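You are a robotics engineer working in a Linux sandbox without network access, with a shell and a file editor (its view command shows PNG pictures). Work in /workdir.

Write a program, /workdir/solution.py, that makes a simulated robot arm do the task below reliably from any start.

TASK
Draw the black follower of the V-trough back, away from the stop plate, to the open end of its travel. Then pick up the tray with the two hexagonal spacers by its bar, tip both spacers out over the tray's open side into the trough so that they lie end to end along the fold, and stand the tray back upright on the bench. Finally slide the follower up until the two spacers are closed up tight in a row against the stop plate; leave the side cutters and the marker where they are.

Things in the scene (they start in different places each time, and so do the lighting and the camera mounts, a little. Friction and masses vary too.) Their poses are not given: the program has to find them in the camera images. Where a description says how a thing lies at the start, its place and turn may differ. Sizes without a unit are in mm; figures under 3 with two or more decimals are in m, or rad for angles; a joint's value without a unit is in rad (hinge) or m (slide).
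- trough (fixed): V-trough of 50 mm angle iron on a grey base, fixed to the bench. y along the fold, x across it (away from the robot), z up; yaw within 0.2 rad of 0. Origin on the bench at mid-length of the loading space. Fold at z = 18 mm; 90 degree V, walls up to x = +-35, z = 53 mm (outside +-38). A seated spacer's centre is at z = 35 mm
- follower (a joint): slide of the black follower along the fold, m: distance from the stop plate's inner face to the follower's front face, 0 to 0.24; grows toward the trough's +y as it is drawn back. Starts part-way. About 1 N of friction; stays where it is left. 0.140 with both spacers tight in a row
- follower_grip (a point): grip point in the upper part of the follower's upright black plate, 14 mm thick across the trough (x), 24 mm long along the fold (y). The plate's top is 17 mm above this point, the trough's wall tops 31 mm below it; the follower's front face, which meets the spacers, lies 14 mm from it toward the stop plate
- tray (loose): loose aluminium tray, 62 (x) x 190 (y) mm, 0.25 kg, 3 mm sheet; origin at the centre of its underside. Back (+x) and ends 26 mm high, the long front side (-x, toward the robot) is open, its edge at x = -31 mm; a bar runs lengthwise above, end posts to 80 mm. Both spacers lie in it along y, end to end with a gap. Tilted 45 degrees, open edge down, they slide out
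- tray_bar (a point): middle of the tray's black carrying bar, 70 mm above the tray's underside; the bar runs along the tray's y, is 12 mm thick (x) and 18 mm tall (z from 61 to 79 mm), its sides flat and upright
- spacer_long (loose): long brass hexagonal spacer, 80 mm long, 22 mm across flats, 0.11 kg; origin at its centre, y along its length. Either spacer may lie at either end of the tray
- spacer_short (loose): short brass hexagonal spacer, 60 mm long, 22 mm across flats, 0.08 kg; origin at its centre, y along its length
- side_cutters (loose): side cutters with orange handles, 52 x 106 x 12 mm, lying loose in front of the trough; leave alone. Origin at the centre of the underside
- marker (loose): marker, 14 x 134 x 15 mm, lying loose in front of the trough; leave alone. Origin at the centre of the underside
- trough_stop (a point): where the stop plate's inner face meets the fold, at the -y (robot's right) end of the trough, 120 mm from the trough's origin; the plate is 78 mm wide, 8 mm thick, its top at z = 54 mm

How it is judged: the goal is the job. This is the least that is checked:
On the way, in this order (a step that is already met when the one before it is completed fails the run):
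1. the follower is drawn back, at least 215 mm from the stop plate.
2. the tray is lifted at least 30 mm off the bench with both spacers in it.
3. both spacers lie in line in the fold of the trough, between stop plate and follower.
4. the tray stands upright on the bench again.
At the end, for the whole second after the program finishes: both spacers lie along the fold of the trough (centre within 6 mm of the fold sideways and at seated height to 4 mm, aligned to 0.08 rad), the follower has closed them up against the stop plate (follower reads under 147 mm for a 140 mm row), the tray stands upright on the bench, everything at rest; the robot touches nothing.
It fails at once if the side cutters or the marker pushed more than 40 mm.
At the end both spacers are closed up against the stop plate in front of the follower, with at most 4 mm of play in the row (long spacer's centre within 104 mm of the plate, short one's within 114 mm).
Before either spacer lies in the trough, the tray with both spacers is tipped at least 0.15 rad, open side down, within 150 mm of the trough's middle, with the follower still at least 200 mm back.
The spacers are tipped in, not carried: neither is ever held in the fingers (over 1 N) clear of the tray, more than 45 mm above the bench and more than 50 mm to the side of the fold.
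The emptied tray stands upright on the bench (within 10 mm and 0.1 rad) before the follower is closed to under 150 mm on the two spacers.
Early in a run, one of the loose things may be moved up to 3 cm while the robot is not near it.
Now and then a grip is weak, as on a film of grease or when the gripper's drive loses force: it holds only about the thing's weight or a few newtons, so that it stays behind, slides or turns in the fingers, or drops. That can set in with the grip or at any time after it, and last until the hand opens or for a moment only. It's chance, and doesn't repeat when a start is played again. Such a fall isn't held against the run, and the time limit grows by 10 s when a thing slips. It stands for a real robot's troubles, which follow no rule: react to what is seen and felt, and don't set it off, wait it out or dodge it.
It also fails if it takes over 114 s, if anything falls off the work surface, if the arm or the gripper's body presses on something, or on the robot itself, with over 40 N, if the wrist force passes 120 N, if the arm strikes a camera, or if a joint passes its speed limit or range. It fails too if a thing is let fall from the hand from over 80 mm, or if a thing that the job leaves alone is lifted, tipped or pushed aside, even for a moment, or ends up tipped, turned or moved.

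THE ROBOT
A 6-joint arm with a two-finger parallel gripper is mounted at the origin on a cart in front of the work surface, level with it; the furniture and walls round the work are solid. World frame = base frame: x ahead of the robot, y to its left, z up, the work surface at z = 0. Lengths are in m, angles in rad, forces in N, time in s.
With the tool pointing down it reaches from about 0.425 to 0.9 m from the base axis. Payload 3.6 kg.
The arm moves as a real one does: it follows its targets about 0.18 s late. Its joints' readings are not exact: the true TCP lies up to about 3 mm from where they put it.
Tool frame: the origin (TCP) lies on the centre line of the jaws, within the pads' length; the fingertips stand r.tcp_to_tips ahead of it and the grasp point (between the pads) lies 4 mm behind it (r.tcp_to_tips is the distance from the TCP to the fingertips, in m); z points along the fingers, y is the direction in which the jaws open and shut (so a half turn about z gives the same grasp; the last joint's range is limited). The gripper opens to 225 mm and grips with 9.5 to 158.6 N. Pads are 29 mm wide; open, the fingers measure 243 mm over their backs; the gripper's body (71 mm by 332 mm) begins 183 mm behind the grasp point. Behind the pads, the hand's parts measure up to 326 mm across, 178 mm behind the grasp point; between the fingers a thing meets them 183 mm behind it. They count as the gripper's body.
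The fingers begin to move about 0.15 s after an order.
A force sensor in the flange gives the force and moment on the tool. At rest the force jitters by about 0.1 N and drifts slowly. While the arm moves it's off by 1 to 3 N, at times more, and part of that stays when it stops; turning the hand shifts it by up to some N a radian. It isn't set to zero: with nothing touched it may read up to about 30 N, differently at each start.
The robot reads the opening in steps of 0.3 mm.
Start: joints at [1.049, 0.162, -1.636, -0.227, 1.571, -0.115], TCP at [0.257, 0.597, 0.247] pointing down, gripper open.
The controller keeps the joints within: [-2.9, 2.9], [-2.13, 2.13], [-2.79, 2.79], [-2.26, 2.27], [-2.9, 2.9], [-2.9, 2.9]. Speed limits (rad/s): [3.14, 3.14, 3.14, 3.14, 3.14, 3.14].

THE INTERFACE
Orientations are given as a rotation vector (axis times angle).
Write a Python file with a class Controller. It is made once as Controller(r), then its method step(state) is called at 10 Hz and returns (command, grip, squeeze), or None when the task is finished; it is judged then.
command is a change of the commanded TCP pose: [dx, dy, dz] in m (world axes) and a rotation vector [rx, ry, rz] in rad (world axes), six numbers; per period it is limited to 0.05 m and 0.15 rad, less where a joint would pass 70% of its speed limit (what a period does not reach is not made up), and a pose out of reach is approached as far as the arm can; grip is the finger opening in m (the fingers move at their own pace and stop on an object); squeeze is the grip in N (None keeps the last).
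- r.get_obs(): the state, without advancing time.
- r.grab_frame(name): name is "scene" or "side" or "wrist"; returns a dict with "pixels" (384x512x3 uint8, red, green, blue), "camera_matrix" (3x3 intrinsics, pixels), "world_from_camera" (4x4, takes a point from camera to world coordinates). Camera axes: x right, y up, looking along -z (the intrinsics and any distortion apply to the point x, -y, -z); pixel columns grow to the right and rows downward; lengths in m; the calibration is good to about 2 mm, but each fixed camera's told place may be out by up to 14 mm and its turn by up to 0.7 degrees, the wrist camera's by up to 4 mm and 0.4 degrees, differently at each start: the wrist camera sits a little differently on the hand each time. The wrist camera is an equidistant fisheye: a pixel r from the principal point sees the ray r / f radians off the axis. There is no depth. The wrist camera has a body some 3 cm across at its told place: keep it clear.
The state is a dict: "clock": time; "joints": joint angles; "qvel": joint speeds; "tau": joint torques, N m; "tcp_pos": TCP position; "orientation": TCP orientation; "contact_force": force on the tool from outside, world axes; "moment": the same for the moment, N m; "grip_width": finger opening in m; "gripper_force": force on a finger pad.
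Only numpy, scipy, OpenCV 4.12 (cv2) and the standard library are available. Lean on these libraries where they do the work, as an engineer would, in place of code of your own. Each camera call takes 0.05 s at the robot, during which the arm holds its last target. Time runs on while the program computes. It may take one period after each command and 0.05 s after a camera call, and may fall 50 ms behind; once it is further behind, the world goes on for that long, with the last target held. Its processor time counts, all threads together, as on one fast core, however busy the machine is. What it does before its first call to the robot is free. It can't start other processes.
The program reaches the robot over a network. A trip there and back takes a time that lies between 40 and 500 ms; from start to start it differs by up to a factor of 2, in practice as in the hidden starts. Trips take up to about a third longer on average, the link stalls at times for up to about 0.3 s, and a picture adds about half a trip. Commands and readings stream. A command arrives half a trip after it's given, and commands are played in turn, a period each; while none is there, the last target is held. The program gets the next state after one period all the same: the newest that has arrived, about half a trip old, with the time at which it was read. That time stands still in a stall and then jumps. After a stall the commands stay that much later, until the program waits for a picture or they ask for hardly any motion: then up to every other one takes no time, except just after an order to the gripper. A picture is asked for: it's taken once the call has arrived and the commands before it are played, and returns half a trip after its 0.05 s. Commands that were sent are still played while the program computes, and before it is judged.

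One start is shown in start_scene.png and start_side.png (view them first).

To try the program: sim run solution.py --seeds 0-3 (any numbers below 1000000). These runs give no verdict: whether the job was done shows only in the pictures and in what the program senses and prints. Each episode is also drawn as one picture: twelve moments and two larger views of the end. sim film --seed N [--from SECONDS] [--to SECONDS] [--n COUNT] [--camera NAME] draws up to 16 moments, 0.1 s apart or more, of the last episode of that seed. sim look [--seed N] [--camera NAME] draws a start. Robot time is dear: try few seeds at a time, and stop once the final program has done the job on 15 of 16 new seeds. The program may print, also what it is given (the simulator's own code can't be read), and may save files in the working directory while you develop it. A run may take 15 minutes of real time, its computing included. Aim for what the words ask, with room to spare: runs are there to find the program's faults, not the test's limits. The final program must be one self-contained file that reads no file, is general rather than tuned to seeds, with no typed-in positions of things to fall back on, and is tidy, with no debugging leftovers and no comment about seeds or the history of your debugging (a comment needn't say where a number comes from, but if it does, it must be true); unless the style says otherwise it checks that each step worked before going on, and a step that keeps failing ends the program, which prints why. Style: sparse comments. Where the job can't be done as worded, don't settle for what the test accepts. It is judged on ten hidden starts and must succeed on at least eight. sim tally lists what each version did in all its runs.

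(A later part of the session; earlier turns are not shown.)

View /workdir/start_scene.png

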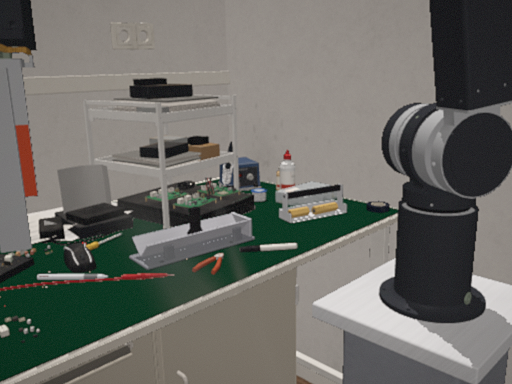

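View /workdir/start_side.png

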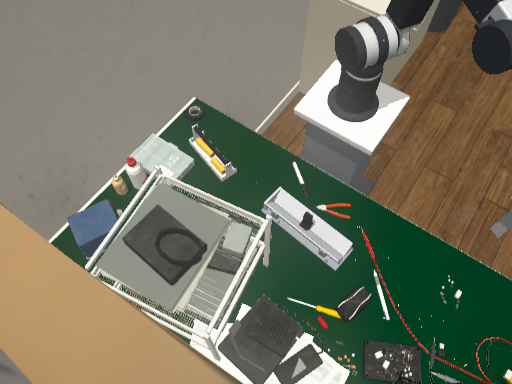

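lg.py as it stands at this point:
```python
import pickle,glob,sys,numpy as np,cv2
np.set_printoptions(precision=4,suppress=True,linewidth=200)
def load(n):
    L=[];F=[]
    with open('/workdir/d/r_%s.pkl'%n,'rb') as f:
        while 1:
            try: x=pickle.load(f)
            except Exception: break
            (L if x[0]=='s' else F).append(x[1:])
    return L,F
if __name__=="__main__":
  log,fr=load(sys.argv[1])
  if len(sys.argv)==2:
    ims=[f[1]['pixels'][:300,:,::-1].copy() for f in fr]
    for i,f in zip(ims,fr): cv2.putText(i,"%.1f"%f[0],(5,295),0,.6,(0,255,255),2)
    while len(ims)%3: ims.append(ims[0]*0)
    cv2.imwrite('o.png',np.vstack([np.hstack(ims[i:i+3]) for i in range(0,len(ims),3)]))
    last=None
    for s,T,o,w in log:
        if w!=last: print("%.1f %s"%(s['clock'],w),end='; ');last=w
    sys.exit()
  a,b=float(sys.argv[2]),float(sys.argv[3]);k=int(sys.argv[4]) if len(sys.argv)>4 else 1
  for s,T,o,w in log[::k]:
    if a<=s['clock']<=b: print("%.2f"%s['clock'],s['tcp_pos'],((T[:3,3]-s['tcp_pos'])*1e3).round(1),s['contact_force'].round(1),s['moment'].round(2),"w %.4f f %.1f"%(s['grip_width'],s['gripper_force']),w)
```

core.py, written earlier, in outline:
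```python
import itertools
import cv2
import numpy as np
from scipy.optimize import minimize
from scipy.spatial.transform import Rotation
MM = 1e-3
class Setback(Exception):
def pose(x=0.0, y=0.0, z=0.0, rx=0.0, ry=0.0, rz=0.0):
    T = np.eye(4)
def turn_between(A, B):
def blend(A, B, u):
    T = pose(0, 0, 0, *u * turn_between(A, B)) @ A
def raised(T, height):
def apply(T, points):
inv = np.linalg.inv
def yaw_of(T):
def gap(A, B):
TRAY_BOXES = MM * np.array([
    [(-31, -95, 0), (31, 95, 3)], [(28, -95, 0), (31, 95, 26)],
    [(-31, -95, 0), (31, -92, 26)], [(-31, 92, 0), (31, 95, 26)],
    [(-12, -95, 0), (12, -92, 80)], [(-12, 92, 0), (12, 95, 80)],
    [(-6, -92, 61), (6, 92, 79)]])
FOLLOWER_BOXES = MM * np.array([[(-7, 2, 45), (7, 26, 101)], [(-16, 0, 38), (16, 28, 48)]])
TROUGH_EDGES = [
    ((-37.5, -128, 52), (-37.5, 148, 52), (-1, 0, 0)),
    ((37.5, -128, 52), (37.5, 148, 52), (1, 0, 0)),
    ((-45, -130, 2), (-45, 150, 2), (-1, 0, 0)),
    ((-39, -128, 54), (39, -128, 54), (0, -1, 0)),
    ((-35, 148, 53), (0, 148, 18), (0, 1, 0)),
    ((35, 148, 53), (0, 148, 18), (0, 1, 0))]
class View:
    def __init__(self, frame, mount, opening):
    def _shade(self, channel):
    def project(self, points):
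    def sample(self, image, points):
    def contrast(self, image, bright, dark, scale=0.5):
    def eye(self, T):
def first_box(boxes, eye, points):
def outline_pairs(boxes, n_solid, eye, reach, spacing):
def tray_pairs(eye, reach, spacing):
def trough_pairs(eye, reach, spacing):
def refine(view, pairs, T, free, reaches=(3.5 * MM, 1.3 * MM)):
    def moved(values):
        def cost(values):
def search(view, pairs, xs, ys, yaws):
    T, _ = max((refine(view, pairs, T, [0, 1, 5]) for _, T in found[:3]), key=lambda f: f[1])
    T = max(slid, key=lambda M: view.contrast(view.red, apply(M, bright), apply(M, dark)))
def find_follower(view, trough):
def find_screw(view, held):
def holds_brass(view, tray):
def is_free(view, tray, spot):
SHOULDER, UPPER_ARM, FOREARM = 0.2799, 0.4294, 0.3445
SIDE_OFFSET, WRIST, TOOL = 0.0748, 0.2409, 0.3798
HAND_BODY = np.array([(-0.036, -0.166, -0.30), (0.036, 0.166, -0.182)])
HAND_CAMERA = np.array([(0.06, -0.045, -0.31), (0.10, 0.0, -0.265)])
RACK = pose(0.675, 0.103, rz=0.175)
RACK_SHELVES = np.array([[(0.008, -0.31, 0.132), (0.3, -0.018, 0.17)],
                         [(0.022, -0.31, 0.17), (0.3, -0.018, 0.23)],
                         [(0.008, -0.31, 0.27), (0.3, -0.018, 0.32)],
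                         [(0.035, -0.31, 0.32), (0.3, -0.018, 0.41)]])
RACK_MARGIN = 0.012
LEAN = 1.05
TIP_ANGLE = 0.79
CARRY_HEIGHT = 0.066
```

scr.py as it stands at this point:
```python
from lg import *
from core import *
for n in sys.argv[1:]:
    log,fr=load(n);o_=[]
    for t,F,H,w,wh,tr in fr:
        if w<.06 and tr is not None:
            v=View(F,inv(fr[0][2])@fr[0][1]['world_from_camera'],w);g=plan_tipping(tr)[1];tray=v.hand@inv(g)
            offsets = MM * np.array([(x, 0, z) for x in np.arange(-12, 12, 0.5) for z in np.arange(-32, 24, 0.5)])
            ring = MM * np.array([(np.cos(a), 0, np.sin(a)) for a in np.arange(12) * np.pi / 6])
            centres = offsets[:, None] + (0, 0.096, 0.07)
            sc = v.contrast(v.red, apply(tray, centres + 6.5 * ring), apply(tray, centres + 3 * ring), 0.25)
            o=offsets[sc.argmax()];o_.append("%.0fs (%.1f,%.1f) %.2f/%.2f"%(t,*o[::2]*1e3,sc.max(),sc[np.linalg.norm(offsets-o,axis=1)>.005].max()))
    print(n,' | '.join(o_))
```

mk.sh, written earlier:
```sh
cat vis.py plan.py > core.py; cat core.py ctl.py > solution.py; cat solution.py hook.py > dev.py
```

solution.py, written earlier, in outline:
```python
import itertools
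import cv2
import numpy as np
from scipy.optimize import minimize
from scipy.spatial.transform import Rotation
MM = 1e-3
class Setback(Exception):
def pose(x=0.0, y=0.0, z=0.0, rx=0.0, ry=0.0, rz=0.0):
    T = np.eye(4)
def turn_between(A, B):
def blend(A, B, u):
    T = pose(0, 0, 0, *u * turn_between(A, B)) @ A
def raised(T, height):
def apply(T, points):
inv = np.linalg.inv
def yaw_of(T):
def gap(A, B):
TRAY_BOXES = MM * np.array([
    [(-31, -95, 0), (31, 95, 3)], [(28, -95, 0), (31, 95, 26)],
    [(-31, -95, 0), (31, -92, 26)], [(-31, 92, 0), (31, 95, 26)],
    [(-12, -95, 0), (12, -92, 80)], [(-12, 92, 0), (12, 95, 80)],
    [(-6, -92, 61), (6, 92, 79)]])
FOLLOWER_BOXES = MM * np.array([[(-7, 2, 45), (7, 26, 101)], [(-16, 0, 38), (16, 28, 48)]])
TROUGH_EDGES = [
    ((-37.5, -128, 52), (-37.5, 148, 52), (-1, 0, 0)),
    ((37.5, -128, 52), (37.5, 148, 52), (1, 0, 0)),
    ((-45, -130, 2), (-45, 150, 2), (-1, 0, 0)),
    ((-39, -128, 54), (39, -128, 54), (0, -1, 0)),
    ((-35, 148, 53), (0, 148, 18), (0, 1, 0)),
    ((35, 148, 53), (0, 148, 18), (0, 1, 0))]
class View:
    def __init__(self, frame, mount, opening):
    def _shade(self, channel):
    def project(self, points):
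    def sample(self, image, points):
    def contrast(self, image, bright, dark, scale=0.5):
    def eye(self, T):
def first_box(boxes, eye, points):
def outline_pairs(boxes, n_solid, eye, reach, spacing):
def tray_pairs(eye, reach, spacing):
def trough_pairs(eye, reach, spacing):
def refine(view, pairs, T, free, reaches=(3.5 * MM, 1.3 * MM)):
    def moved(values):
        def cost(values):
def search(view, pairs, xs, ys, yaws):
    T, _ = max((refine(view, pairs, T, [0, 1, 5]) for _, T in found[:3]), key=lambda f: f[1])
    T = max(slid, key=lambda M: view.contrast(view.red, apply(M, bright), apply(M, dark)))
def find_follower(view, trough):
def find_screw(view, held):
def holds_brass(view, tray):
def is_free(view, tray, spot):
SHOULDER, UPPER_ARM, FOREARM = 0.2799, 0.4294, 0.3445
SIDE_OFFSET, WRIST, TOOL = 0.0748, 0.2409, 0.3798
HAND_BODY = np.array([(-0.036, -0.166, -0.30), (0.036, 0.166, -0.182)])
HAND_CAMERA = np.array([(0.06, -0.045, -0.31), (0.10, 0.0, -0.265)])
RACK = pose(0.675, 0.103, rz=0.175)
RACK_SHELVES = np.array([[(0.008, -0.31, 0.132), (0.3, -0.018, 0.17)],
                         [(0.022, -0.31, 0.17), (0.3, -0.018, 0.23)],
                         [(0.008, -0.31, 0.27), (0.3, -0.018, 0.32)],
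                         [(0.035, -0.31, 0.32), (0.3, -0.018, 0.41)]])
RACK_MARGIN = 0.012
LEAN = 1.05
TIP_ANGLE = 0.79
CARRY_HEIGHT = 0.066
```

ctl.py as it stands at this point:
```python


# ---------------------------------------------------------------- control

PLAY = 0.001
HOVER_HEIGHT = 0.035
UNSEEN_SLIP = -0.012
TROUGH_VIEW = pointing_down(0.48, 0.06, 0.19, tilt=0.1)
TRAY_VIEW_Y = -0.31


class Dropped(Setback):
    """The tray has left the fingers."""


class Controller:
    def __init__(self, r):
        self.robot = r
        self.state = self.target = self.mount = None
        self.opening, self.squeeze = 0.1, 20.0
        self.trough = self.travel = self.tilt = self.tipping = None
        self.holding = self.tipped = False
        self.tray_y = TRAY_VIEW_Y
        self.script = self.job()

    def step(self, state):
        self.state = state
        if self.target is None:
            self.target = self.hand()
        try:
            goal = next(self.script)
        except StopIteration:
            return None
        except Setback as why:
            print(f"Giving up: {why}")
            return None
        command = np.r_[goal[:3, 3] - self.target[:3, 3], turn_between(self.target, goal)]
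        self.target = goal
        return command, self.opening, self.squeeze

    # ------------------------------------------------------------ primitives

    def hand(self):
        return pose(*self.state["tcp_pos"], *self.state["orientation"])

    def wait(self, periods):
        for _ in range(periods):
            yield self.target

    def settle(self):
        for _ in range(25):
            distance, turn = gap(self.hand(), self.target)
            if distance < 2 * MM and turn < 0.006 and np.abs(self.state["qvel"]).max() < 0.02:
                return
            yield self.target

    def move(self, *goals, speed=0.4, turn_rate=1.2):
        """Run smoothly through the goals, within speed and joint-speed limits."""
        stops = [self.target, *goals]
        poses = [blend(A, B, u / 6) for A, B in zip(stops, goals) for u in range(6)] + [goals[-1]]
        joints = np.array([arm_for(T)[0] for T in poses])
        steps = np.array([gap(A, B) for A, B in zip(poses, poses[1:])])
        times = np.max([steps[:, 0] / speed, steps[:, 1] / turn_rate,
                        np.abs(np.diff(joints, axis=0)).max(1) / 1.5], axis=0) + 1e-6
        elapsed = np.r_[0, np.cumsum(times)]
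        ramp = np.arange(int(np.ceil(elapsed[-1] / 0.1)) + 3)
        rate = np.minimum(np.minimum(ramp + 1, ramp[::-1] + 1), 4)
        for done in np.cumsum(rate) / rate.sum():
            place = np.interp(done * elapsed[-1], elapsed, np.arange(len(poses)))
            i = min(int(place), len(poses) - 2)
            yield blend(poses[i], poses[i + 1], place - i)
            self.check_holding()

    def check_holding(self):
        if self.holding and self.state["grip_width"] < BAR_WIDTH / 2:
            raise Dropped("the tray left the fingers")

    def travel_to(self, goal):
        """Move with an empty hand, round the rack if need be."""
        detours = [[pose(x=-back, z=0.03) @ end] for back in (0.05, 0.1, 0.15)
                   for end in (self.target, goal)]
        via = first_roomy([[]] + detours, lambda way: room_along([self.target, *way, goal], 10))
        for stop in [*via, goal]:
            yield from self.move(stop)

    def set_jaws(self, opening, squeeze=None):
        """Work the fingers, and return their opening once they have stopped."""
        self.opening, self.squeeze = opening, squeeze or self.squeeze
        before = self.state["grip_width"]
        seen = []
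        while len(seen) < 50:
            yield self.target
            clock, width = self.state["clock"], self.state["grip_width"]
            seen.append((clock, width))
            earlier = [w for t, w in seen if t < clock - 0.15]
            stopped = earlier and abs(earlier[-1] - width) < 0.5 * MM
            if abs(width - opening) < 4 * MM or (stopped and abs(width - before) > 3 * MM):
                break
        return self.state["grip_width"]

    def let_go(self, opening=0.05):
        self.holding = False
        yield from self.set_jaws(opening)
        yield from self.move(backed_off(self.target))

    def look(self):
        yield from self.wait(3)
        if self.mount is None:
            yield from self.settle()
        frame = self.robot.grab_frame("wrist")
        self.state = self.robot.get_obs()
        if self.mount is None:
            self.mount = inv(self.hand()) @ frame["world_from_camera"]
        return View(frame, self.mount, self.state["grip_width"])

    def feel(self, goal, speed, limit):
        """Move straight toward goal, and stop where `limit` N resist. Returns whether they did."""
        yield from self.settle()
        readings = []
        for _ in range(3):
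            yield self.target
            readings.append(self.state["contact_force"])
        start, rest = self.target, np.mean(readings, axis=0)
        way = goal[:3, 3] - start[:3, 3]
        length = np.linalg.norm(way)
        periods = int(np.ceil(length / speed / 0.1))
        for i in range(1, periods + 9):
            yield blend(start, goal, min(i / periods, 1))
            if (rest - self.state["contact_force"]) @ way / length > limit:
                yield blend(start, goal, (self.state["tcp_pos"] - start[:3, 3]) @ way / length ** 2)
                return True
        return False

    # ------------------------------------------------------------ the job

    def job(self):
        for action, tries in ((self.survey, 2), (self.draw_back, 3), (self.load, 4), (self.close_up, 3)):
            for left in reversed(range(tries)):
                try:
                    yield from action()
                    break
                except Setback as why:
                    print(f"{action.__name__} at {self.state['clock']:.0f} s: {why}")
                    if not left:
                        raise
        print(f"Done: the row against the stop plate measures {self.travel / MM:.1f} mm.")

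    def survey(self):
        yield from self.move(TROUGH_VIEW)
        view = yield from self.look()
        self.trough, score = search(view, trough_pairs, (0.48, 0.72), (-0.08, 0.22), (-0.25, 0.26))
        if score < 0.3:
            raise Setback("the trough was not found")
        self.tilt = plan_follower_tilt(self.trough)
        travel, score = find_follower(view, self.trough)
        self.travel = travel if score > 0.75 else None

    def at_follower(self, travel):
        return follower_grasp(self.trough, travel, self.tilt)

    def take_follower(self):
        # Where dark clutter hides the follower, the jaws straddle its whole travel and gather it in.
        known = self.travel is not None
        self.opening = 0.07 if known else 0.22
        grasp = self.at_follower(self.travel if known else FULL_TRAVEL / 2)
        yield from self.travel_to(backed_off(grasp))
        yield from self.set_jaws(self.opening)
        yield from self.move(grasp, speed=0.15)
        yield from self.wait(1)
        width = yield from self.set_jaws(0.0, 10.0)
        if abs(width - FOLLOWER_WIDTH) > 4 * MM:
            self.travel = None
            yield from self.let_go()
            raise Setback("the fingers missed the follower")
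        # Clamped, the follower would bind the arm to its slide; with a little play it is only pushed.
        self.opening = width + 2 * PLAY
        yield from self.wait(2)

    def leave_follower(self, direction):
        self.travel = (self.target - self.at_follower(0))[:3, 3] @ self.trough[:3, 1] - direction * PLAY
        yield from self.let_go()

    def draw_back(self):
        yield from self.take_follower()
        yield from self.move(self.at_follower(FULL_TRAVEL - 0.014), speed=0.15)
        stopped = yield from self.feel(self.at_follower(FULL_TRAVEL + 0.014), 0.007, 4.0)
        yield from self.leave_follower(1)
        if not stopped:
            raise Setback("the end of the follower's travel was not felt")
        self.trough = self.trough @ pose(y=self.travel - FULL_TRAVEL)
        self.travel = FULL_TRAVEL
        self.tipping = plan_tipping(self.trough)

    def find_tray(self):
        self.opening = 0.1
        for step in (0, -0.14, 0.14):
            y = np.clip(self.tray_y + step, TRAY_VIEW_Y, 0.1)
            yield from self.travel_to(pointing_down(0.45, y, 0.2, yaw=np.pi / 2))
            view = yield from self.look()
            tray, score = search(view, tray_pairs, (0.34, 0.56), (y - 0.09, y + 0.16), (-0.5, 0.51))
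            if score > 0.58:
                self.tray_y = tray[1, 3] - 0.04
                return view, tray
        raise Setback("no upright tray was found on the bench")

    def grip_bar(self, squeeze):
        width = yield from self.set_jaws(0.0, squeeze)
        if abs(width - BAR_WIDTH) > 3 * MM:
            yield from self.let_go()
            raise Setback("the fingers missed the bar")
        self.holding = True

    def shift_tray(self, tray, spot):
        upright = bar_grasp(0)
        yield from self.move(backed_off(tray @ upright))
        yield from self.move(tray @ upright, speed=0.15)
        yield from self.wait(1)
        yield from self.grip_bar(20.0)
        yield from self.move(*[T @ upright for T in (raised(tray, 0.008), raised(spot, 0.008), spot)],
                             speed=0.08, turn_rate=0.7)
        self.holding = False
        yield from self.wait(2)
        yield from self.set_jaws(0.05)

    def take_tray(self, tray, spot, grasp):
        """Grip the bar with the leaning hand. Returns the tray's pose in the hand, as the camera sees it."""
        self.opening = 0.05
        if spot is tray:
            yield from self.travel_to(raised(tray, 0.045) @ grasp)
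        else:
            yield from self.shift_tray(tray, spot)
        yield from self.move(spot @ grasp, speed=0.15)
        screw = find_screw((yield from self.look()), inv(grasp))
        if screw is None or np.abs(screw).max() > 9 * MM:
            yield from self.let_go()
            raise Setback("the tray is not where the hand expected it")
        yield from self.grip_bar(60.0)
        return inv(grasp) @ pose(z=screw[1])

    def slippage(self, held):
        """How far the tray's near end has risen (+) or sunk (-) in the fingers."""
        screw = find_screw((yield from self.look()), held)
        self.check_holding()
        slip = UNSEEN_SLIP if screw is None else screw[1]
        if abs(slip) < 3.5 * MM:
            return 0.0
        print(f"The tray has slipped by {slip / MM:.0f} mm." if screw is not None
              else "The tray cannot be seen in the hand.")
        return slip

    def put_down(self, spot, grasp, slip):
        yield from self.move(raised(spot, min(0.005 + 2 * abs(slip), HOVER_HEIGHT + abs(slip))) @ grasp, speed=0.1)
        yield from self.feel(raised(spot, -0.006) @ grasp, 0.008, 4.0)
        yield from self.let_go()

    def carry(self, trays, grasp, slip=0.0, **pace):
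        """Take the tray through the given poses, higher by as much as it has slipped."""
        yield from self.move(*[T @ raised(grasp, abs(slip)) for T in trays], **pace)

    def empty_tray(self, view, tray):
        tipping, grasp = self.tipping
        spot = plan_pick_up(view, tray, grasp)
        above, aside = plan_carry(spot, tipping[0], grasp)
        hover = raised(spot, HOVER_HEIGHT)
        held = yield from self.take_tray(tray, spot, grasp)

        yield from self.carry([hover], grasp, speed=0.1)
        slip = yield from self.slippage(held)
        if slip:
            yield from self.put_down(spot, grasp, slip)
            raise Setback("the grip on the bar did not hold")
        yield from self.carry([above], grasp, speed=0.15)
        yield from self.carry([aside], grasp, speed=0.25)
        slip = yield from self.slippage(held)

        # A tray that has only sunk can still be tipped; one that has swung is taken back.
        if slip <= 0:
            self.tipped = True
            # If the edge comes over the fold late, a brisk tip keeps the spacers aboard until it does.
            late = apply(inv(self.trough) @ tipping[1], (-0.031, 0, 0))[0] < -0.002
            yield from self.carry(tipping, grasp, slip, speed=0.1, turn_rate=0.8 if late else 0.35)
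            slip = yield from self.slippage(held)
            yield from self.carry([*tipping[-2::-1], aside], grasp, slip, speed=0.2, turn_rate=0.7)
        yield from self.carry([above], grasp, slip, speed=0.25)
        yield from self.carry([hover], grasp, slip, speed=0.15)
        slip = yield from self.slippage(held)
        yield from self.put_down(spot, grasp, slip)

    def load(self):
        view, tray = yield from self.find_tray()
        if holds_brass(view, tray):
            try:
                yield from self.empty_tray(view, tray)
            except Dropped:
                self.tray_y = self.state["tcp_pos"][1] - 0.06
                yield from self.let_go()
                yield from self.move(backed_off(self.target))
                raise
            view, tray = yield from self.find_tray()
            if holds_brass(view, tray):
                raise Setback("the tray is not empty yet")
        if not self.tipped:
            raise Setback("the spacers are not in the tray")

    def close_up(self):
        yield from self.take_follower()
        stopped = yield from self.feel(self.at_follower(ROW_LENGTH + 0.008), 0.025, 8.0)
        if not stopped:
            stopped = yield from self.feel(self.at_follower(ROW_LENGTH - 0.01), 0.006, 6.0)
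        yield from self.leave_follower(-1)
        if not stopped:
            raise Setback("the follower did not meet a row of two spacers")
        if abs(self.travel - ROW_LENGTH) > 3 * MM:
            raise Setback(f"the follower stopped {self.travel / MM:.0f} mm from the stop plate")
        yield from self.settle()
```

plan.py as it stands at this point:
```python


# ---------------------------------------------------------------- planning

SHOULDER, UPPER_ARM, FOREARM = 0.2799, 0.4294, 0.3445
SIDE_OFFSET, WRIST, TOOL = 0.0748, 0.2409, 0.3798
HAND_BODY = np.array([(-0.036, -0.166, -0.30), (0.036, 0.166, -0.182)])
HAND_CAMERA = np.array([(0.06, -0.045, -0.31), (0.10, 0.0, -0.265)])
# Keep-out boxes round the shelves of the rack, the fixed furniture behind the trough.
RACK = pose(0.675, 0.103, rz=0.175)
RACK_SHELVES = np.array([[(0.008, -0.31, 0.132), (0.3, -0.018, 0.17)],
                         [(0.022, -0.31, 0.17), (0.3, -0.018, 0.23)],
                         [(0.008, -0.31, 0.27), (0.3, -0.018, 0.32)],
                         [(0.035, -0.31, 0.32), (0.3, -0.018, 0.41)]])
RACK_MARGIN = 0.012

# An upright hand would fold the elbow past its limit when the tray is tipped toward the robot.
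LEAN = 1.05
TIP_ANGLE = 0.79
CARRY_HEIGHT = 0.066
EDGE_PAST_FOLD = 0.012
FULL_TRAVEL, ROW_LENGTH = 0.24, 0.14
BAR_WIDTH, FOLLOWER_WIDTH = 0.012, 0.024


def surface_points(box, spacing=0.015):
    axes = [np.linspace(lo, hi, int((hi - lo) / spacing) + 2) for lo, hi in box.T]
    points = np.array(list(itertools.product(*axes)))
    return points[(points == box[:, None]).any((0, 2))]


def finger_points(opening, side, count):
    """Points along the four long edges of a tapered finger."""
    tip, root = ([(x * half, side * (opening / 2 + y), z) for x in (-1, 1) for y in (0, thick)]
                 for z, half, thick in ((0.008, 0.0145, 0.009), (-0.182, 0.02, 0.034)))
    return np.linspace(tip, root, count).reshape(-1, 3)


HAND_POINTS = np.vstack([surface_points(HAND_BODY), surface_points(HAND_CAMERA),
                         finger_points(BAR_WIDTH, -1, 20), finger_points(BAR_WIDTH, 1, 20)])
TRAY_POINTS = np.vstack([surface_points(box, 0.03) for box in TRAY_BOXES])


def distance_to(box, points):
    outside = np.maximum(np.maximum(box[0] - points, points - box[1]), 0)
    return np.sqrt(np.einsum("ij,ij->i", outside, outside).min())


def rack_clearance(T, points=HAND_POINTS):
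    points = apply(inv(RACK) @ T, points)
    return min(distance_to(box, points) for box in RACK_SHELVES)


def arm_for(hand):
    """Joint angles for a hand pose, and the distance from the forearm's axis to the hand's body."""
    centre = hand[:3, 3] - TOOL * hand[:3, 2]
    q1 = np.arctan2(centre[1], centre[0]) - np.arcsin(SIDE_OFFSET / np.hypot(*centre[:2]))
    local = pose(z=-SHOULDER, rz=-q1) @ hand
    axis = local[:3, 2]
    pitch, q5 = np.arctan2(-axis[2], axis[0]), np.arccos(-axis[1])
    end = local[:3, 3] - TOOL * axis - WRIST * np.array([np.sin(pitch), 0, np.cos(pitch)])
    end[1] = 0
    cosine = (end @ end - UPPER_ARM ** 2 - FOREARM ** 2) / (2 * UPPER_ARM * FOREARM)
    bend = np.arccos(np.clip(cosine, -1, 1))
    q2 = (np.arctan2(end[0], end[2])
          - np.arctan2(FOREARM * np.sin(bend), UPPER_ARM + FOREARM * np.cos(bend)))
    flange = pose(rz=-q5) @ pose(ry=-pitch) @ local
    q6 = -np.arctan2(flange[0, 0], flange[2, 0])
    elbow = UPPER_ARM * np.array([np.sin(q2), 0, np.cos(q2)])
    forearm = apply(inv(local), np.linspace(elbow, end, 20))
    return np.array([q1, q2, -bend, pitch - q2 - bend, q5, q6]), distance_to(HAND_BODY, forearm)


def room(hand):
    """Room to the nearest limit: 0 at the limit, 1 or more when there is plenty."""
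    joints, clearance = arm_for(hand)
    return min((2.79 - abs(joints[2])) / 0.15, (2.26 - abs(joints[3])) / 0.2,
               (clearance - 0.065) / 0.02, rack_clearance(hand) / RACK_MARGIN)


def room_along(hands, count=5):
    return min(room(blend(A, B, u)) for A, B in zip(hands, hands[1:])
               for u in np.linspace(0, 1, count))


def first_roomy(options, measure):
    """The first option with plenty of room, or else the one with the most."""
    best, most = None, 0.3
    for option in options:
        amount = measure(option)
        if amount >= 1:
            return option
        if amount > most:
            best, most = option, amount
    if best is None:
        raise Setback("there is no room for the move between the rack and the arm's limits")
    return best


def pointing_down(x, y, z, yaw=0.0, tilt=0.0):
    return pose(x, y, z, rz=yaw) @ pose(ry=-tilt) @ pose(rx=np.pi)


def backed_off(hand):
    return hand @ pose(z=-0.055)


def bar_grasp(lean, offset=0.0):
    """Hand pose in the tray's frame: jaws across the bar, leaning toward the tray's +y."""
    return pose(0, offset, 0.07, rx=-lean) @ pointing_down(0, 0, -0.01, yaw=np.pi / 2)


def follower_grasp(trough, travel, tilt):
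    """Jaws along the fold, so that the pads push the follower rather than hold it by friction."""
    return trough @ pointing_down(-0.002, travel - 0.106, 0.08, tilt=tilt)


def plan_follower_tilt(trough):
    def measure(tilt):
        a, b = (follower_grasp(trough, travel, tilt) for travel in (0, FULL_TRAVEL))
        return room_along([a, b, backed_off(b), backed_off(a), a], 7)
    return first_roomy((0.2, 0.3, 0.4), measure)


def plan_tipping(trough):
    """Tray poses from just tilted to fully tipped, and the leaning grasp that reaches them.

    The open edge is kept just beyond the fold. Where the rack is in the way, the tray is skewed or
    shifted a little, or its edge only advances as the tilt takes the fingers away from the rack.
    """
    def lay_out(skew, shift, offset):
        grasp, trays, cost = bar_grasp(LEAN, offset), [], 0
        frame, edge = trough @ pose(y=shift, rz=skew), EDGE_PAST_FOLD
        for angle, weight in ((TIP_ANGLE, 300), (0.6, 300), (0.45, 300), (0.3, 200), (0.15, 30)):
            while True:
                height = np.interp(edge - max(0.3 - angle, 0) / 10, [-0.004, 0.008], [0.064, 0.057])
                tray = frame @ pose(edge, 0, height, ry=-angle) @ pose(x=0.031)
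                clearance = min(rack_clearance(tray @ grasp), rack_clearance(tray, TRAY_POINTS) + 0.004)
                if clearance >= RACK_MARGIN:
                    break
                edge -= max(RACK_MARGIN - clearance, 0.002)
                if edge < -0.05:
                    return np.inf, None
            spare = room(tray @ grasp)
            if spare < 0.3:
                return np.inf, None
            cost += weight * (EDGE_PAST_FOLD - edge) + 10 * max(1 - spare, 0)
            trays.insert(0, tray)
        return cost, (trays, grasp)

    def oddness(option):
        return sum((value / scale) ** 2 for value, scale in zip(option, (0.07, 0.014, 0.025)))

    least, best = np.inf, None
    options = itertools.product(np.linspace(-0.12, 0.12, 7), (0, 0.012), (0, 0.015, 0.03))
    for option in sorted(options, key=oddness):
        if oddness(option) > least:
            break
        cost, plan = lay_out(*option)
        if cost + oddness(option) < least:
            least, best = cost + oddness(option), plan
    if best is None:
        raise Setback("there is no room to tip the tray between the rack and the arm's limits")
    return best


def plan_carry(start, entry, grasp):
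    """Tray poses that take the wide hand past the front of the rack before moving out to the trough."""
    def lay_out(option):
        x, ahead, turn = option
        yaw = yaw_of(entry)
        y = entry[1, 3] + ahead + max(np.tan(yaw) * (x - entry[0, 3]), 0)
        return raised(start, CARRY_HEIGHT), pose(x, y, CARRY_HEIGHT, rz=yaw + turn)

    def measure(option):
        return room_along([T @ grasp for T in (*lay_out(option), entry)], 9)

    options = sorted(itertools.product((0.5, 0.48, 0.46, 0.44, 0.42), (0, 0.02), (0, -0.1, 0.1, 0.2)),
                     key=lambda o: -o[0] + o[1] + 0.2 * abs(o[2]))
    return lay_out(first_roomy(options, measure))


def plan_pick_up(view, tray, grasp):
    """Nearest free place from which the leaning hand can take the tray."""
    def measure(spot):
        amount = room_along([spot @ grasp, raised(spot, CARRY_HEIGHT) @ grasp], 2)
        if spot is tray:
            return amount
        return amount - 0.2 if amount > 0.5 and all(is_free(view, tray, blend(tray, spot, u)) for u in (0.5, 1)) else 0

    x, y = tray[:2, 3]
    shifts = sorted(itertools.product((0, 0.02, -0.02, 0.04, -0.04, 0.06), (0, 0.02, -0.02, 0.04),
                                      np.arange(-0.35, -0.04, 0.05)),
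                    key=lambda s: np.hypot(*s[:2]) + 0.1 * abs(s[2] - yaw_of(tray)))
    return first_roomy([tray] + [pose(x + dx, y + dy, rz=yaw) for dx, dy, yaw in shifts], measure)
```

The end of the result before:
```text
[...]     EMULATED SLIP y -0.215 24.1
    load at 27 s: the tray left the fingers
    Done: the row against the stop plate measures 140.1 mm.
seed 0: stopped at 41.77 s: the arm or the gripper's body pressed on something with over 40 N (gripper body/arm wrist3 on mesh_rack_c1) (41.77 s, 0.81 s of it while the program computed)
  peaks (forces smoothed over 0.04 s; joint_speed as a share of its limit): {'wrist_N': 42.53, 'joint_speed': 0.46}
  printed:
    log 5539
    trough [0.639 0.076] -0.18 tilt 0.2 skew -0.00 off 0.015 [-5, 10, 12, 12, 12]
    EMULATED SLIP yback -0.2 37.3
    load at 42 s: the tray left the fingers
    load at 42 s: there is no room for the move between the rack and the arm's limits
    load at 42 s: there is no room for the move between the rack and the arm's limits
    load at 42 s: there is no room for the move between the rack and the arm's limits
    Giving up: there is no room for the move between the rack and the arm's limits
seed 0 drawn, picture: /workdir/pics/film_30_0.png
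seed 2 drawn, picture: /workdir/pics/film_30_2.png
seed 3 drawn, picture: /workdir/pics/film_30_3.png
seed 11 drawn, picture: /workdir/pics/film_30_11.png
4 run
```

```bash
cd /workdir; python3 - <<'E'
c=open('ctl.py').read()
a=c.index("    def let_go(");b=c.index("    def look(")
c=c[:a]+'''    def withdraw(self):
        start = self.target
        ways = [raised(start, 0.055), backed_off(start), pose(x=-0.03, z=0.05) @ start]
        yield from self.move(first_roomy(ways, lambda way: room_along([start, way])))

    def let_go(self):
        self.holding = False
        yield from self.set_jaws(0.05)
        yield from self.withdraw()

'''+c[b:]
c=c.replace('''                yield from self.let_go()
                yield from self.move(backed_off(self.target))
''','''                self.holding = False
                yield from self.withdraw()
''')
c=c.replace('''        self.opening = 0.1
        for step in (0, -0.14, 0.14):
            y = np.clip(self.tray_y + step, TRAY_VIEW_Y, 0.1)
            yield from self.travel_to(pointing_down(0.45, y, 0.2, yaw=np.pi / 2))
''','''        for step in (0, -0.14, 0.14):
            y = np.clip(self.tray_y + step, TRAY_VIEW_Y, 0.1)
            yield from self.travel_to(pointing_down(0.45, y, 0.2, yaw=np.pi / 2))
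            yield from self.set_jaws(0.1)
''')
open('ctl.py','w').write(c)
p=open('plan.py').read()
p=p.replace('''    return min(room(blend(A, B, u)) for A, B in zip(hands, hands[1:])
               for u in np.linspace(0, 1, count))''','''    """Least room on the way from the first pose, itself not counted, through the others."""
    return min(room(blend(A, B, (i + 1) / count)) for A, B in zip(hands, hands[1:]) for i in range(count))''')
p=p.replace("amount = room_along([spot @ grasp, raised(spot, CARRY_HEIGHT) @ grasp], 2)","amount = min(room(raised(spot, height) @ grasp) for height in (0, 0.035, CARRY_HEIGHT + 0.015))")
open('plan.py','w').write(p)
E
sh mk.sh; cat > mock.py <<'E'
import sys,io,contextlib,numpy as np,solution as S
from solution import *
from multiprocessing import Pool
def run(seed):
    rng=np.random.default_rng(seed)
    tr=pose(rng.uniform(.53,.667),rng.uniform(-.025,.14),rz=rng.uniform(-.2,.2))
    W=dict(tray=pose(rng.uniform(.38,.485),rng.uniform(-.36,-.21),rz=rng.uniform(-.3,.3)),full=True)
    drop=rng.integers(5,110) if seed%3==0 else 1e9; sag=-0.015*(seed%3==1 and rng.random()<.5)
    S.is_free=lambda *a:True; S.holds_brass=lambda *a:W['full']
    S.search=lambda v,p,*a:(tr,1) if p is trough_pairs else (W['tray'],1)
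    S.find_follower=lambda *a:(rng.uniform(.04,.14),rng.uniform(.5,1))
    n=[0]
    def scr(*a): n[0]+=1; return np.array([0,sag*(n[0]>2)])
    S.find_screw=scr
    class C(Controller):
        def look(s): yield s.target
        def feel(s,goal,speed,limit):
            if speed>.02: yield from s.move(goal); return False
            if s.holding: yield from s.move(raised(goal,.006+abs(sag))); return True
            t=(goal-s.at_follower(0))[:3,3]@s.trough[:3,1]
            yield from s.move(s.at_follower(.241 if t>.2 else .139)); return True
        def shift_tray(s,t,sp): yield from super().shift_tray(t,sp); W['tray']=sp
    c=C(None);H=pose(.257,.597,.246,2.624,1.7267,0);w=.225;k=0;held=0;res=dict(rack=(9,''),q3=(9,''),q4=(9,''),q6=(9,''),fore=(9,''),dq=(9,''),low=(9,''));qp=None
    out=io.StringIO()
    with contextlib.redirect_stdout(out):
      while k<3000:
        st=dict(clock=k*.1,tcp_pos=H[:3,3].copy(),orientation=turn_between(np.eye(4),H),qvel=np.zeros(6),grip_width=w)
        if c.step(st) is None: break
        k+=1;H=c.target
        g=c.script;wh=[]
        while g is not None: wh.append(g.gi_code.co_name);g=g.gi_yieldfrom
        wh='/'.join(wh[1:]);floor=.024 if 'load' not in wh else .012
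        if c.holding and c.squeeze>30:
            held+=1
            if np.arcsin(H[2,1])>.5: W['full']=False
            if held==drop: floor=0;w=0
        if w==0 and c.opening==0: floor=0
        w=max(floor,w+np.clip(c.opening-w,-.013,.013))
        pts=np.vstack([HAND_POINTS[:-160],finger_points(w,1,20),finger_points(w,-1,20)])
        q,f=arm_for(H)
        vals=dict(rack=rack_clearance(H,pts),q3=2.79-abs(q[2]),q4=2.26-abs(q[3]),q6=2.9-abs(q[5]),fore=f,dq=.22-(0 if qp is None else abs(q-qp).max()),low=apply(H,HAND_POINTS[:-160])[:,2].min());qp=q
        for a,v in vals.items():
            if v<res[a][0]: res[a]=(round(v,4),wh)
    return seed,k,res,out.getvalue(),tr[:2,3].round(3),round(yaw_of(tr),2)
if __name__=="__main__":
    R=Pool(4).map(run,range(int(sys.argv[1])))
    for a in R[0][2]:
        for r in sorted(R,key=lambda r:r[2][a][0])[:6 if a=='rack' else 2]: print(a,r[0],r[2][a],r[4],r[5])
    bad=[r for r in R if 'Done' not in r[3]];print(len(bad),'not done; steps',max(r[1] for r in R))
    for r in bad[:8]: print(r[0],r[4],r[5],r[3][:200])
E
OMP_NUM_THREADS=1 python3 mock.py 400
```

```text
rack 46 (np.float64(0.0086), 'draw_back/leave_follower/let_go/withdraw/move') [ 0.654 -0.012] -0.09
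rack 250 (np.float64(0.0096), 'load/empty_tray/carry/move') [0.558 0.083] -0.17
rack 163 (np.float64(0.0099), 'load/empty_tray/carry/move') [ 0.641 -0.02 ] 0.03
rack 61 (np.float64(0.0101), 'load/empty_tray/carry/move') [0.581 0.102] 0.07
rack 103 (np.float64(0.0101), 'load/empty_tray/carry/move') [0.573 0.012] -0.13
rack 82 (np.float64(0.0103), 'load/empty_tray/carry/move') [0.667 0.116] -0.11
q3 372 (np.float64(0.0941), 'load/empty_tray/take_tray/move') [0.626 0.082] -0.12
q3 275 (np.float64(0.0949), 'load/empty_tray/take_tray/move') [0.657 0.107] -0.19
q4 190 (np.float64(0.1968), 'load/empty_tray/carry/move') [ 0.603 -0.011] 0.2
q4 309 (np.float64(0.198), 'load/empty_tray/slippage/look') [ 0.562 -0.015] 0.19
q6 131 (np.float64(0.1744), 'load/empty_tray/take_tray/shift_tray/shift_tray/move') [0.619 0.074] 0.01
q6 11 (np.float64(0.2025), 'load/empty_tray/take_tray/shift_tray/shift_tray/move') [0.548 0.057] 0.04
fore 182 (np.float64(0.0784), 'load/empty_tray/take_tray/travel_to/move') [0.553 0.028] -0.01
fore 15 (np.float64(0.0785), 'load/empty_tray/take_tray/travel_to/move') [0.625 0.11 ] -0.06
dq 168 (np.float64(0.0639), 'load/find_tray/travel_to/move') [ 0.567 -0.019] 0.13
dq 242 (np.float64(0.0668), 'load/find_tray/travel_to/move') [0.542 0.119] -0.03
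low 1 (np.float64(0.0486), 'load/empty_tray/carry/move') [0.6   0.132] -0.14
low 2 (np.float64(0.0486), 'load/empty_tray/carry/move') [0.566 0.024] 0.13
0 not done; steps 483
```

```bash
cd /workdir; cat > aud.py <<'E'
from lg import *
from core import *
for n in sys.argv[1:]:
    log,fr=load(n);H=[pose(*s['tcp_pos'],*s['orientation']) for s,*_ in log]
    r=np.array([rack_clearance(h) for h in H]);f=np.array([arm_for(h)[1] for h in H])
    print(n,'rack %.4f'%r.min(),log[r.argmin()][3],'fore %.3f'%f.min(),'q3 %.2f'%min(s['joints'][2] for s,*_ in log), (r[-8:]*1e3).round(0) if r.min()<.005 else '')
E
python3 aud.py 5539 1377 9580 549 1145; sim run dev.py --seeds 20-25 | grep -v drawn
```

```text
5539 rack 0.0101  fore 0.083 q3 -2.40 
1377 rack 0.0131 load/empty_tray/carry/move fore 0.083 q3 -2.53 
9580 rack 0.0286 load/empty_tray/carry/move fore 0.084 q3 -2.50 
549 rack 0.0091 load/find_tray/travel_to/move fore 0.081 q3 -2.37 
1145 rack 0.0004  fore 0.084 q3 -2.44 [21. 20. 18. 15. 13.  5.  3.  0.]
seed 20: ran (60.24 s, 2.24 s of it while the program computed)
  peaks (forces smoothed over 0.04 s; joint_speed as a share of its limit): {'wrist_N': 18.83, 'joint_speed': 0.45}
  printed:
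    log 7684
    trough [0.54 0.07] 0.02 tilt 0.2 skew -0.00 off 0.000 [12, 12, 12, 12, 12]
    Done: the row against the stop plate measures 140.1 mm.
seed 21: ran (65.07 s, 1.49 s of it while the program computed)
  peaks (forces smoothed over 0.04 s; joint_speed as a share of its limit): {'wrist_N': 23.44, 'joint_speed': 0.47}
  printed:
    log 5491
    trough [0.611 0.039] -0.15 tilt 0.2 skew 0.00 off 0.000 [12, 12, 12, 12, 12]
    Done: the row against the stop plate measures 140.0 mm.
seed 22: ran (69.48 s, 2.01 s of it while the program computed)
  peaks (forces smoothed over 0.04 s; joint_speed as a share of its limit): {'wrist_N': 16.93, 'joint_speed': 0.48}
  printed:
    log 4396
    trough [0.606 0.041] 0.07 tilt 0.2 skew -0.00 off 0.000 [12, 12, 12, 12, 12]
    load at 26 s: the tray left the fingers
    The tray has slipped by -7 mm.
    The tray has slipped by -7 mm.
    The tray has slipped by -7 mm.
    Done: the row against the stop plate measures 139.9 mm.
seed 23: ran (65.25 s, 1.42 s of it while the program computed)
  peaks (forces smoothed over 0.04 s; joint_speed as a share of its limit): {'wrist_N': 24.2, 'joint_speed': 0.46}
  printed:
    log 6804
    trough [0.618 0.012] -0.15 tilt 0.2 skew 0.00 off 0.000 [-7, 12, 12, 12, 12]
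    Done: the row against the stop plate measures 140.1 mm.
seed 24: ran (58.09 s, 1.0 s of it while the program computed)
  peaks (forces smoothed over 0.04 s; joint_speed as a share of its limit): {'wrist_N': 16.65, 'joint_speed': 0.48}
  printed:
    log 317
    trough [0.566 0.062] 0.02 tilt 0.2 skew 0.00 off 0.000 [12, 12, 12, 12, 12]
    Done: the row against the stop plate measures 139.9 mm.
seed 25: ran (72.96 s, 2.29 s of it while the program computed)
  peaks (forces smoothed over 0.04 s; joint_speed as a share of its limit): {'wrist_N': 20.85, 'joint_speed': 0.47}
  printed:
    log 7087
    trough [ 0.58  -0.052] -0.04 tilt 0.2 skew 0.00 off 0.030 [12, 12, 12, 12, 12]
    The tray cannot be seen in the hand.
    load at 27 s: the grip on the bar did not hold
    The tray cannot be seen in the hand.
    load at 41 s: the grip on the bar did not hold
    The tray cannot be seen in the hand.
    load at 57 s: the grip on the bar did not hold
    The tray cannot be seen in the hand.
    load at 71 s: the grip on the bar did not hold
    Giving up: the grip on the bar did not hold
6 run
```

```bash
cd /workdir; python3 lg.py 7087 >/dev/null; python3 - <<'E'
from lg import *
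o=[]
for n,ii in (('7087',(0,1,2,3)),('4396',(2,3,5,6,7,8,9,10))):
    log,fr=load(n)
    for i in ii:
        im=fr[i][1]['pixels'][:290,50:470,::-1].copy();cv2.putText(im,"%s %.1f"%(n,fr[i][0]),(5,285),0,.6,(0,255,255),2);o.append(im)
cv2.imwrite('o.png',np.vstack([np.hstack(o[i:i+4]) for i in (0,4,8)]))
E
python3 scr.py 7087 4396; python3 lg.py 7087 20 25 2| cut -c1-31,50-; python3 lg.py 4396 22.5 26.5 | cut -c1-31,50-
```

View /workdir/o.png

```text
7087 17s (2.0,-1.0) 0.99/0.72 | 20s (11.0,-26.5) 0.57/0.47 | 32s (1.0,-0.5) 0.99/0.73 | 34s (11.0,-26.0) 0.56/0.49 | 47s (1.0,-0.5) 0.99/0.76 | 49s (11.0,-26.5) 0.55/0.47 | 62s (1.0,-0.5) 0.99/0.77 | 64s (11.0,-26.0) 0.52/0.51
4396 23s (4.0,-0.5) 0.99/0.68 | 25s (1.0,-0.5) 0.79/0.74 | 32s (0.5,-1.5) 0.99/0.68 | 34s (0.0,-1.0) 0.99/0.38 | 37s (0.0,-8.5) 0.99/0.64 | 41s (0.0,-9.0) 0.99/0.58 | 46s (0.0,-8.5) 0.99/0.58
20.00 [ 0.4506 -0.2048  0.1006][  0.9 -10.3  -3. ] [ 4.74 -0.44 -0.19] w 0.0116 f 59.8 load/empty_tray/put_down/move
20.22 [ 0.4507 -0.2049  0.1007][  0.8 -10.6  -3. ] [ 4.76 -0.42 -0.19] w 0.0116 f 59.8 load/empty_tray/put_down/move
20.40 [ 0.451  -0.2048  0.1007][  0.7 -10.9  -1.8] [ 4.68 -0.41 -0.21] w 0.0116 f 59.7 load/empty_tray/put_down/feel/settle
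20.62 [ 0.4533 -0.2046  0.0981][  0.9 -10.7  -2.2] [ 4.81 -0.46 -0.17] w 0.0116 f 59.8 load/empty_tray/put_down/feel/settle
20.82 [ 0.4526 -0.2045  0.0959][  1.2 -11.1  -2.6] [ 4.79 -0.44 -0.21] w 0.0116 f 59.8 load/empty_tray/put_down/feel/settle
21.01 [ 0.4513 -0.2046  0.0949][  1.2 -10.9  -2. ] [ 4.77 -0.44 -0.22] w 0.0116 f 59.8 load/empty_tray/put_down/feel
21.22 [ 0.4508 -0.2047  0.0946][  1.2 -10.7  -2.1] [ 4.77 -0.46 -0.19] w 0.0116 f 59.8 load/empty_tray/put_down/feel
21.42 [ 0.4507 -0.2047  0.0945][  1.1 -10.8  -1.9] [ 4.76 -0.47 -0.2 ] w 0.0116 f 59.8 load/empty_tray/put_down/feel
21.62 [ 0.4507 -0.2047  0.0941][  1.1 -10.4  -2.4] [ 4.75 -0.45 -0.21] w 0.0116 f 59.8 load/empty_tray/put_down/feel
21.80 [ 0.4506 -0.2047  0.0928][  0.9 -11.1  -1.9] [ 4.77 -0.46 -0.2 ] w 0.0116 f 59.8 load/empty_tray/put_down/feel
22.02 [ 0.4506 -0.2047  0.091 ][  0.9 -10.9  -2.1] [ 4.79 -0.44 -0.21] w 0.0116 f 59.8 load/empty_tray/put_down/feel
22.21 [ 0.4507 -0.2047  0.0896][  1.1 -11.2  -2.1] [ 4.77 -0.44 -0.2 ] w 0.0116 f 59.8 load/empty_tray/put_down/feel
22.41 [ 0.4507 -0.2047  0.088 ][  0.8 -11.   -2.2] [ 4.77 -0.45 -0.19] w 0.0116 f 59.8 load/empty_tray/put_down/feel
22.61 [ 0.4506 -0.2047  0.0864][  0.6 -10.6  -1.6] [ 4.79 -0.45 -0.2 ] w 0.0116 f 59.8 load/empty_tray/put_down/feel
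22.82 [ 0.4506 -0.2047  0.0848][  0.8 -10.7  -1.9] [ 4.77 -0.44 -0.19] w 0.0116 f 59.8 load/empty_tray/put_down/feel
23.02 [ 0.4506 -0.2047  0.0832][  1.2 -10.9  -2.1] [ 4.78 -0.46 -0.2 ] w 0.0116 f 59.8 load/empty_tray/put_down/feel
23.22 [ 0.4506 -0.2047  0.0816][  1.  -11.2  -2.4] [ 4.76 -0.45 -0.2 ] w 0.0116 f 59.8 load/empty_tray/put_down/feel
23.42 [ 0.4506 -0.2047  0.08  ][  1.1 -11.   -1.6] [ 4.77 -0.45 -0.2 ] w 0.0116 f 59.8 load/empty_tray/put_down/feel
23.61 [ 0.4507 -0.2047  0.0785][  1.3 -10.8  -1.5] [ 4.77 -0.44 -0.21] w 0.0116 f 59.8 load/empty_tray/put_down/feel
23.81 [ 0.4506 -0.2047  0.0769][  0.7 -10.4  -2. ] [ 4.77 -0.45 -0.18] w 0.0116 f 59.7 load/empty_tray/put_down/feel
24.01 [ 0.4506 -0.2047  0.0753][  0.8 -10.6  -2. ] [ 4.79 -0.46 -0.22] w 0.0116 f 59.8 load/empty_tray/put_down/feel
24.21 [ 0.4506 -0.2047  0.0737][  0.9 -11.   -2. ] [ 4.8  -0.45 -0.19] w 0.0116 f 59.8 load/empty_tray/put_down/feel
24.42 [ 0.4507 -0.2047  0.072 ][  0.8 -10.8  -2. ] [ 4.77 -0.47 -0.2 ] w 0.0116 f 59.8 load/empty_tray/put_down/feel
24.62 [ 0.4506 -0.2047  0.0704][  1.4 -10.7  -2.4] [ 4.76 -0.45 -0.21] w 0.0116 f 59.8 load/empty_tray/put_down/feel
24.82 [ 0.4506 -0.2047  0.0688][  1.4 -10.6  -2.1] [ 4.78 -0.45 -0.2 ] w 0.0116 f 59.8 load/empty_tray/put_down/feel
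22.59 [ 0.4486 -0.2644  0.0617]5.7 -14.  -23.9] [ 2.67 -1.46  0.42] w 0.0501 f 0.0 load/empty_tray/take_tray/grip_bar/set_jaws
23.06 [ 0.4538 -0.2642  0.0653][ -5.8 -15.1 -22.8] [ 2.6 -1.4  0.4] w 0.0501 f 0.0 load/empty_tray/take_tray/grip_bar/set_jaws
23.17 [ 0.4541 -0.2641  0.0654][ -6.  -14.8 -22.9] [ 2.6  -1.4   0.41] w 0.0501 f 0.0 load/empty_tray/take_tray/grip_bar/set_jaws
23.25 [ 0.4543 -0.2641  0.0655][ -6.1 -15.  -22.7] [ 2.61 -1.4   0.43] w 0.0501 f 0.0 load/empty_tray/take_tray/grip_bar/set_jaws
23.35 [ 0.4544 -0.264   0.0655][ -6.1 -14.8 -23.2] [ 2.64 -1.42  0.46] w 0.0485 f 0.0 load/empty_tray/take_tray/grip_bar/set_jaws
23.47 [ 0.4544 -0.264   0.0655][ -6.1 -14.8 -23.2] [ 2.66 -1.42  0.47] w 0.0355 f 0.0 load/empty_tray/take_tray/grip_bar/set_jaws
23.57 [ 0.4544 -0.264   0.0655][ -6.2 -14.8 -23.1] [ 2.66 -1.41  0.47] w 0.0222 f 0.0 load/empty_tray/take_tray/grip_bar/set_jaws
23.66 [ 0.4545 -0.2641  0.0656][ -7.1 -14.5 -22.4] [ 2.4  -1.02  0.33] w 0.0116 f 60.2 load/empty_tray/take_tray/grip_bar/set_jaws
23.77 [ 0.4545 -0.2641  0.0656][ -6.7 -15.1 -22.3] [ 2.59 -1.1   0.32] w 0.0116 f 60.0 load/empty_tray/take_tray/grip_bar/set_jaws
23.87 [ 0.4545 -0.2641  0.0656][ -6.5 -15.1 -23.1] [ 2.8  -1.19  0.3 ] w 0.0119 f 18.6 load/empty_tray/carry/move
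23.96 [ 0.4545 -0.2641  0.0656][ -5.8 -15.5 -23.5] [ 2.79 -1.38  0.54] w 0.0119 f 9.8 load/empty_tray/carry/move
24.07 [ 0.4545 -0.2641  0.0656][ -5.9 -15.3 -23.3] [ 2.77 -1.38  0.54] w 0.0119 f 9.6 load/empty_tray/carry/move
24.17 [ 0.4545 -0.2641  0.0656][ -4.2 -14.6 -21.4] [ 2.46 -1.47  0.82] w 0.0119 f 9.6 load/empty_tray/carry/move
24.27 [ 0.4538 -0.264   0.0653][ -4.6 -14.9 -21.8] [ 2.42 -1.5   0.82] w 0.0119 f 9.6 load/empty_tray/carry/move
24.37 [ 0.4528 -0.264   0.0668][ -4.9 -15.4 -25. ] [ 2.9  -1.49  0.61] w 0.0119 f 9.6 load/empty_tray/carry/move
24.47 [ 0.4531 -0.264   0.0722][ -7.7 -14.9 -23.9] [ 2.92 -1.22  0.15] w 0.0119 f 9.6 load/empty_tray/carry/move
24.57 [ 0.4536 -0.264   0.0801][ -7.2 -14.7 -23.1] [ 2.78 -1.24  0.14] w 0.0119 f 9.6 load/empty_tray/slippage/look/wait
24.67 [ 0.4542 -0.2641  0.088 ][ -7.  -15.5 -22.8] [ 2.73 -1.24  0.14] w 0.0116 f 9.6 load/empty_tray/slippage/look/wait
24.77 [ 0.4546 -0.2641  0.0941][ -6.2 -14.1 -22.5] [ 2.56 -1.39  0.42] w 0.0042 f 0.0 load/empty_tray/slippage/look/wait
24.87 [ 0.4547 -0.2641  0.0981][ -6.2 -15.  -21.3] [ 2.53 -1.34  0.42] w 0.0006 f 0.0 load/withdraw/move
25.43 [ 0.4544 -0.2641  0.1005][ -6.  -14.9 -22.8] [ 2.61 -1.37  0.42] w 0.0006 f 0.0 load/withdraw/move
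25.52 [ 0.4545 -0.2641  0.1006][ -6.1 -14.9 -22.7] [ 2.62 -1.38  0.41] w 0.0006 f 0.0 load/withdraw/move
25.62 [ 0.4544 -0.2641  0.1009][ -6.4 -14.9 -24. ] [ 2.71 -1.42  0.41] w 0.0006 f 0.0 load/withdraw/move
25.73 [ 0.4542 -0.2641  0.1039][ -6.4 -15.1 -25.5] [ 2.79 -1.44  0.4 ] w 0.0006 f 0.0 load/withdraw/move
25.82 [ 0.4544 -0.2641  0.1117][ -5.1 -14.5 -24.1] [ 2.75 -1.42  0.42] w 0.0006 f 0.0 load/find_tray/travel_to/move
25.93 [ 0.4546 -0.2641  0.1236][ -6.4 -16.2 -23.5] [ 2.66 -1.4   0.39] w 0.0006 f 0.0 load/find_tray/travel_to/move
26.02 [ 0.4549 -0.2641  0.1372][ -7.4 -15.7 -23.9] [ 2.5  -1.36  0.41] w 0.0006 f 0.0 load/find_tray/travel_to/move
26.12 [ 0.4551 -0.2641  0.1479] ] [ -6.1 -14.7 -21.6] [ 2.51 -1.33  0.42] w 0.0006 f 0.0 load/find_tray/travel_to/move
26.22 [ 0.456  -0.2641  0.1544] ] [ -5.2 -14.2 -21.4] [ 2.48 -1.37  0.45] w 0.0006 f 0.0 load/find_tray/travel_to/move
26.32 [ 0.4579 -0.2646  0.1592]9] [ -3.7 -12.5 -23.9] [ 2.63 -1.42  0.48] w 0.0006 f 0.0 load/find_tray/travel_to/move
26.41 [ 0.4579 -0.2662  0.1613]5] [ -4.4 -13.6 -24. ] [ 2.66 -1.37  0.45] w 0.0006 f 0.0 load/find_tray/travel_to/move
```

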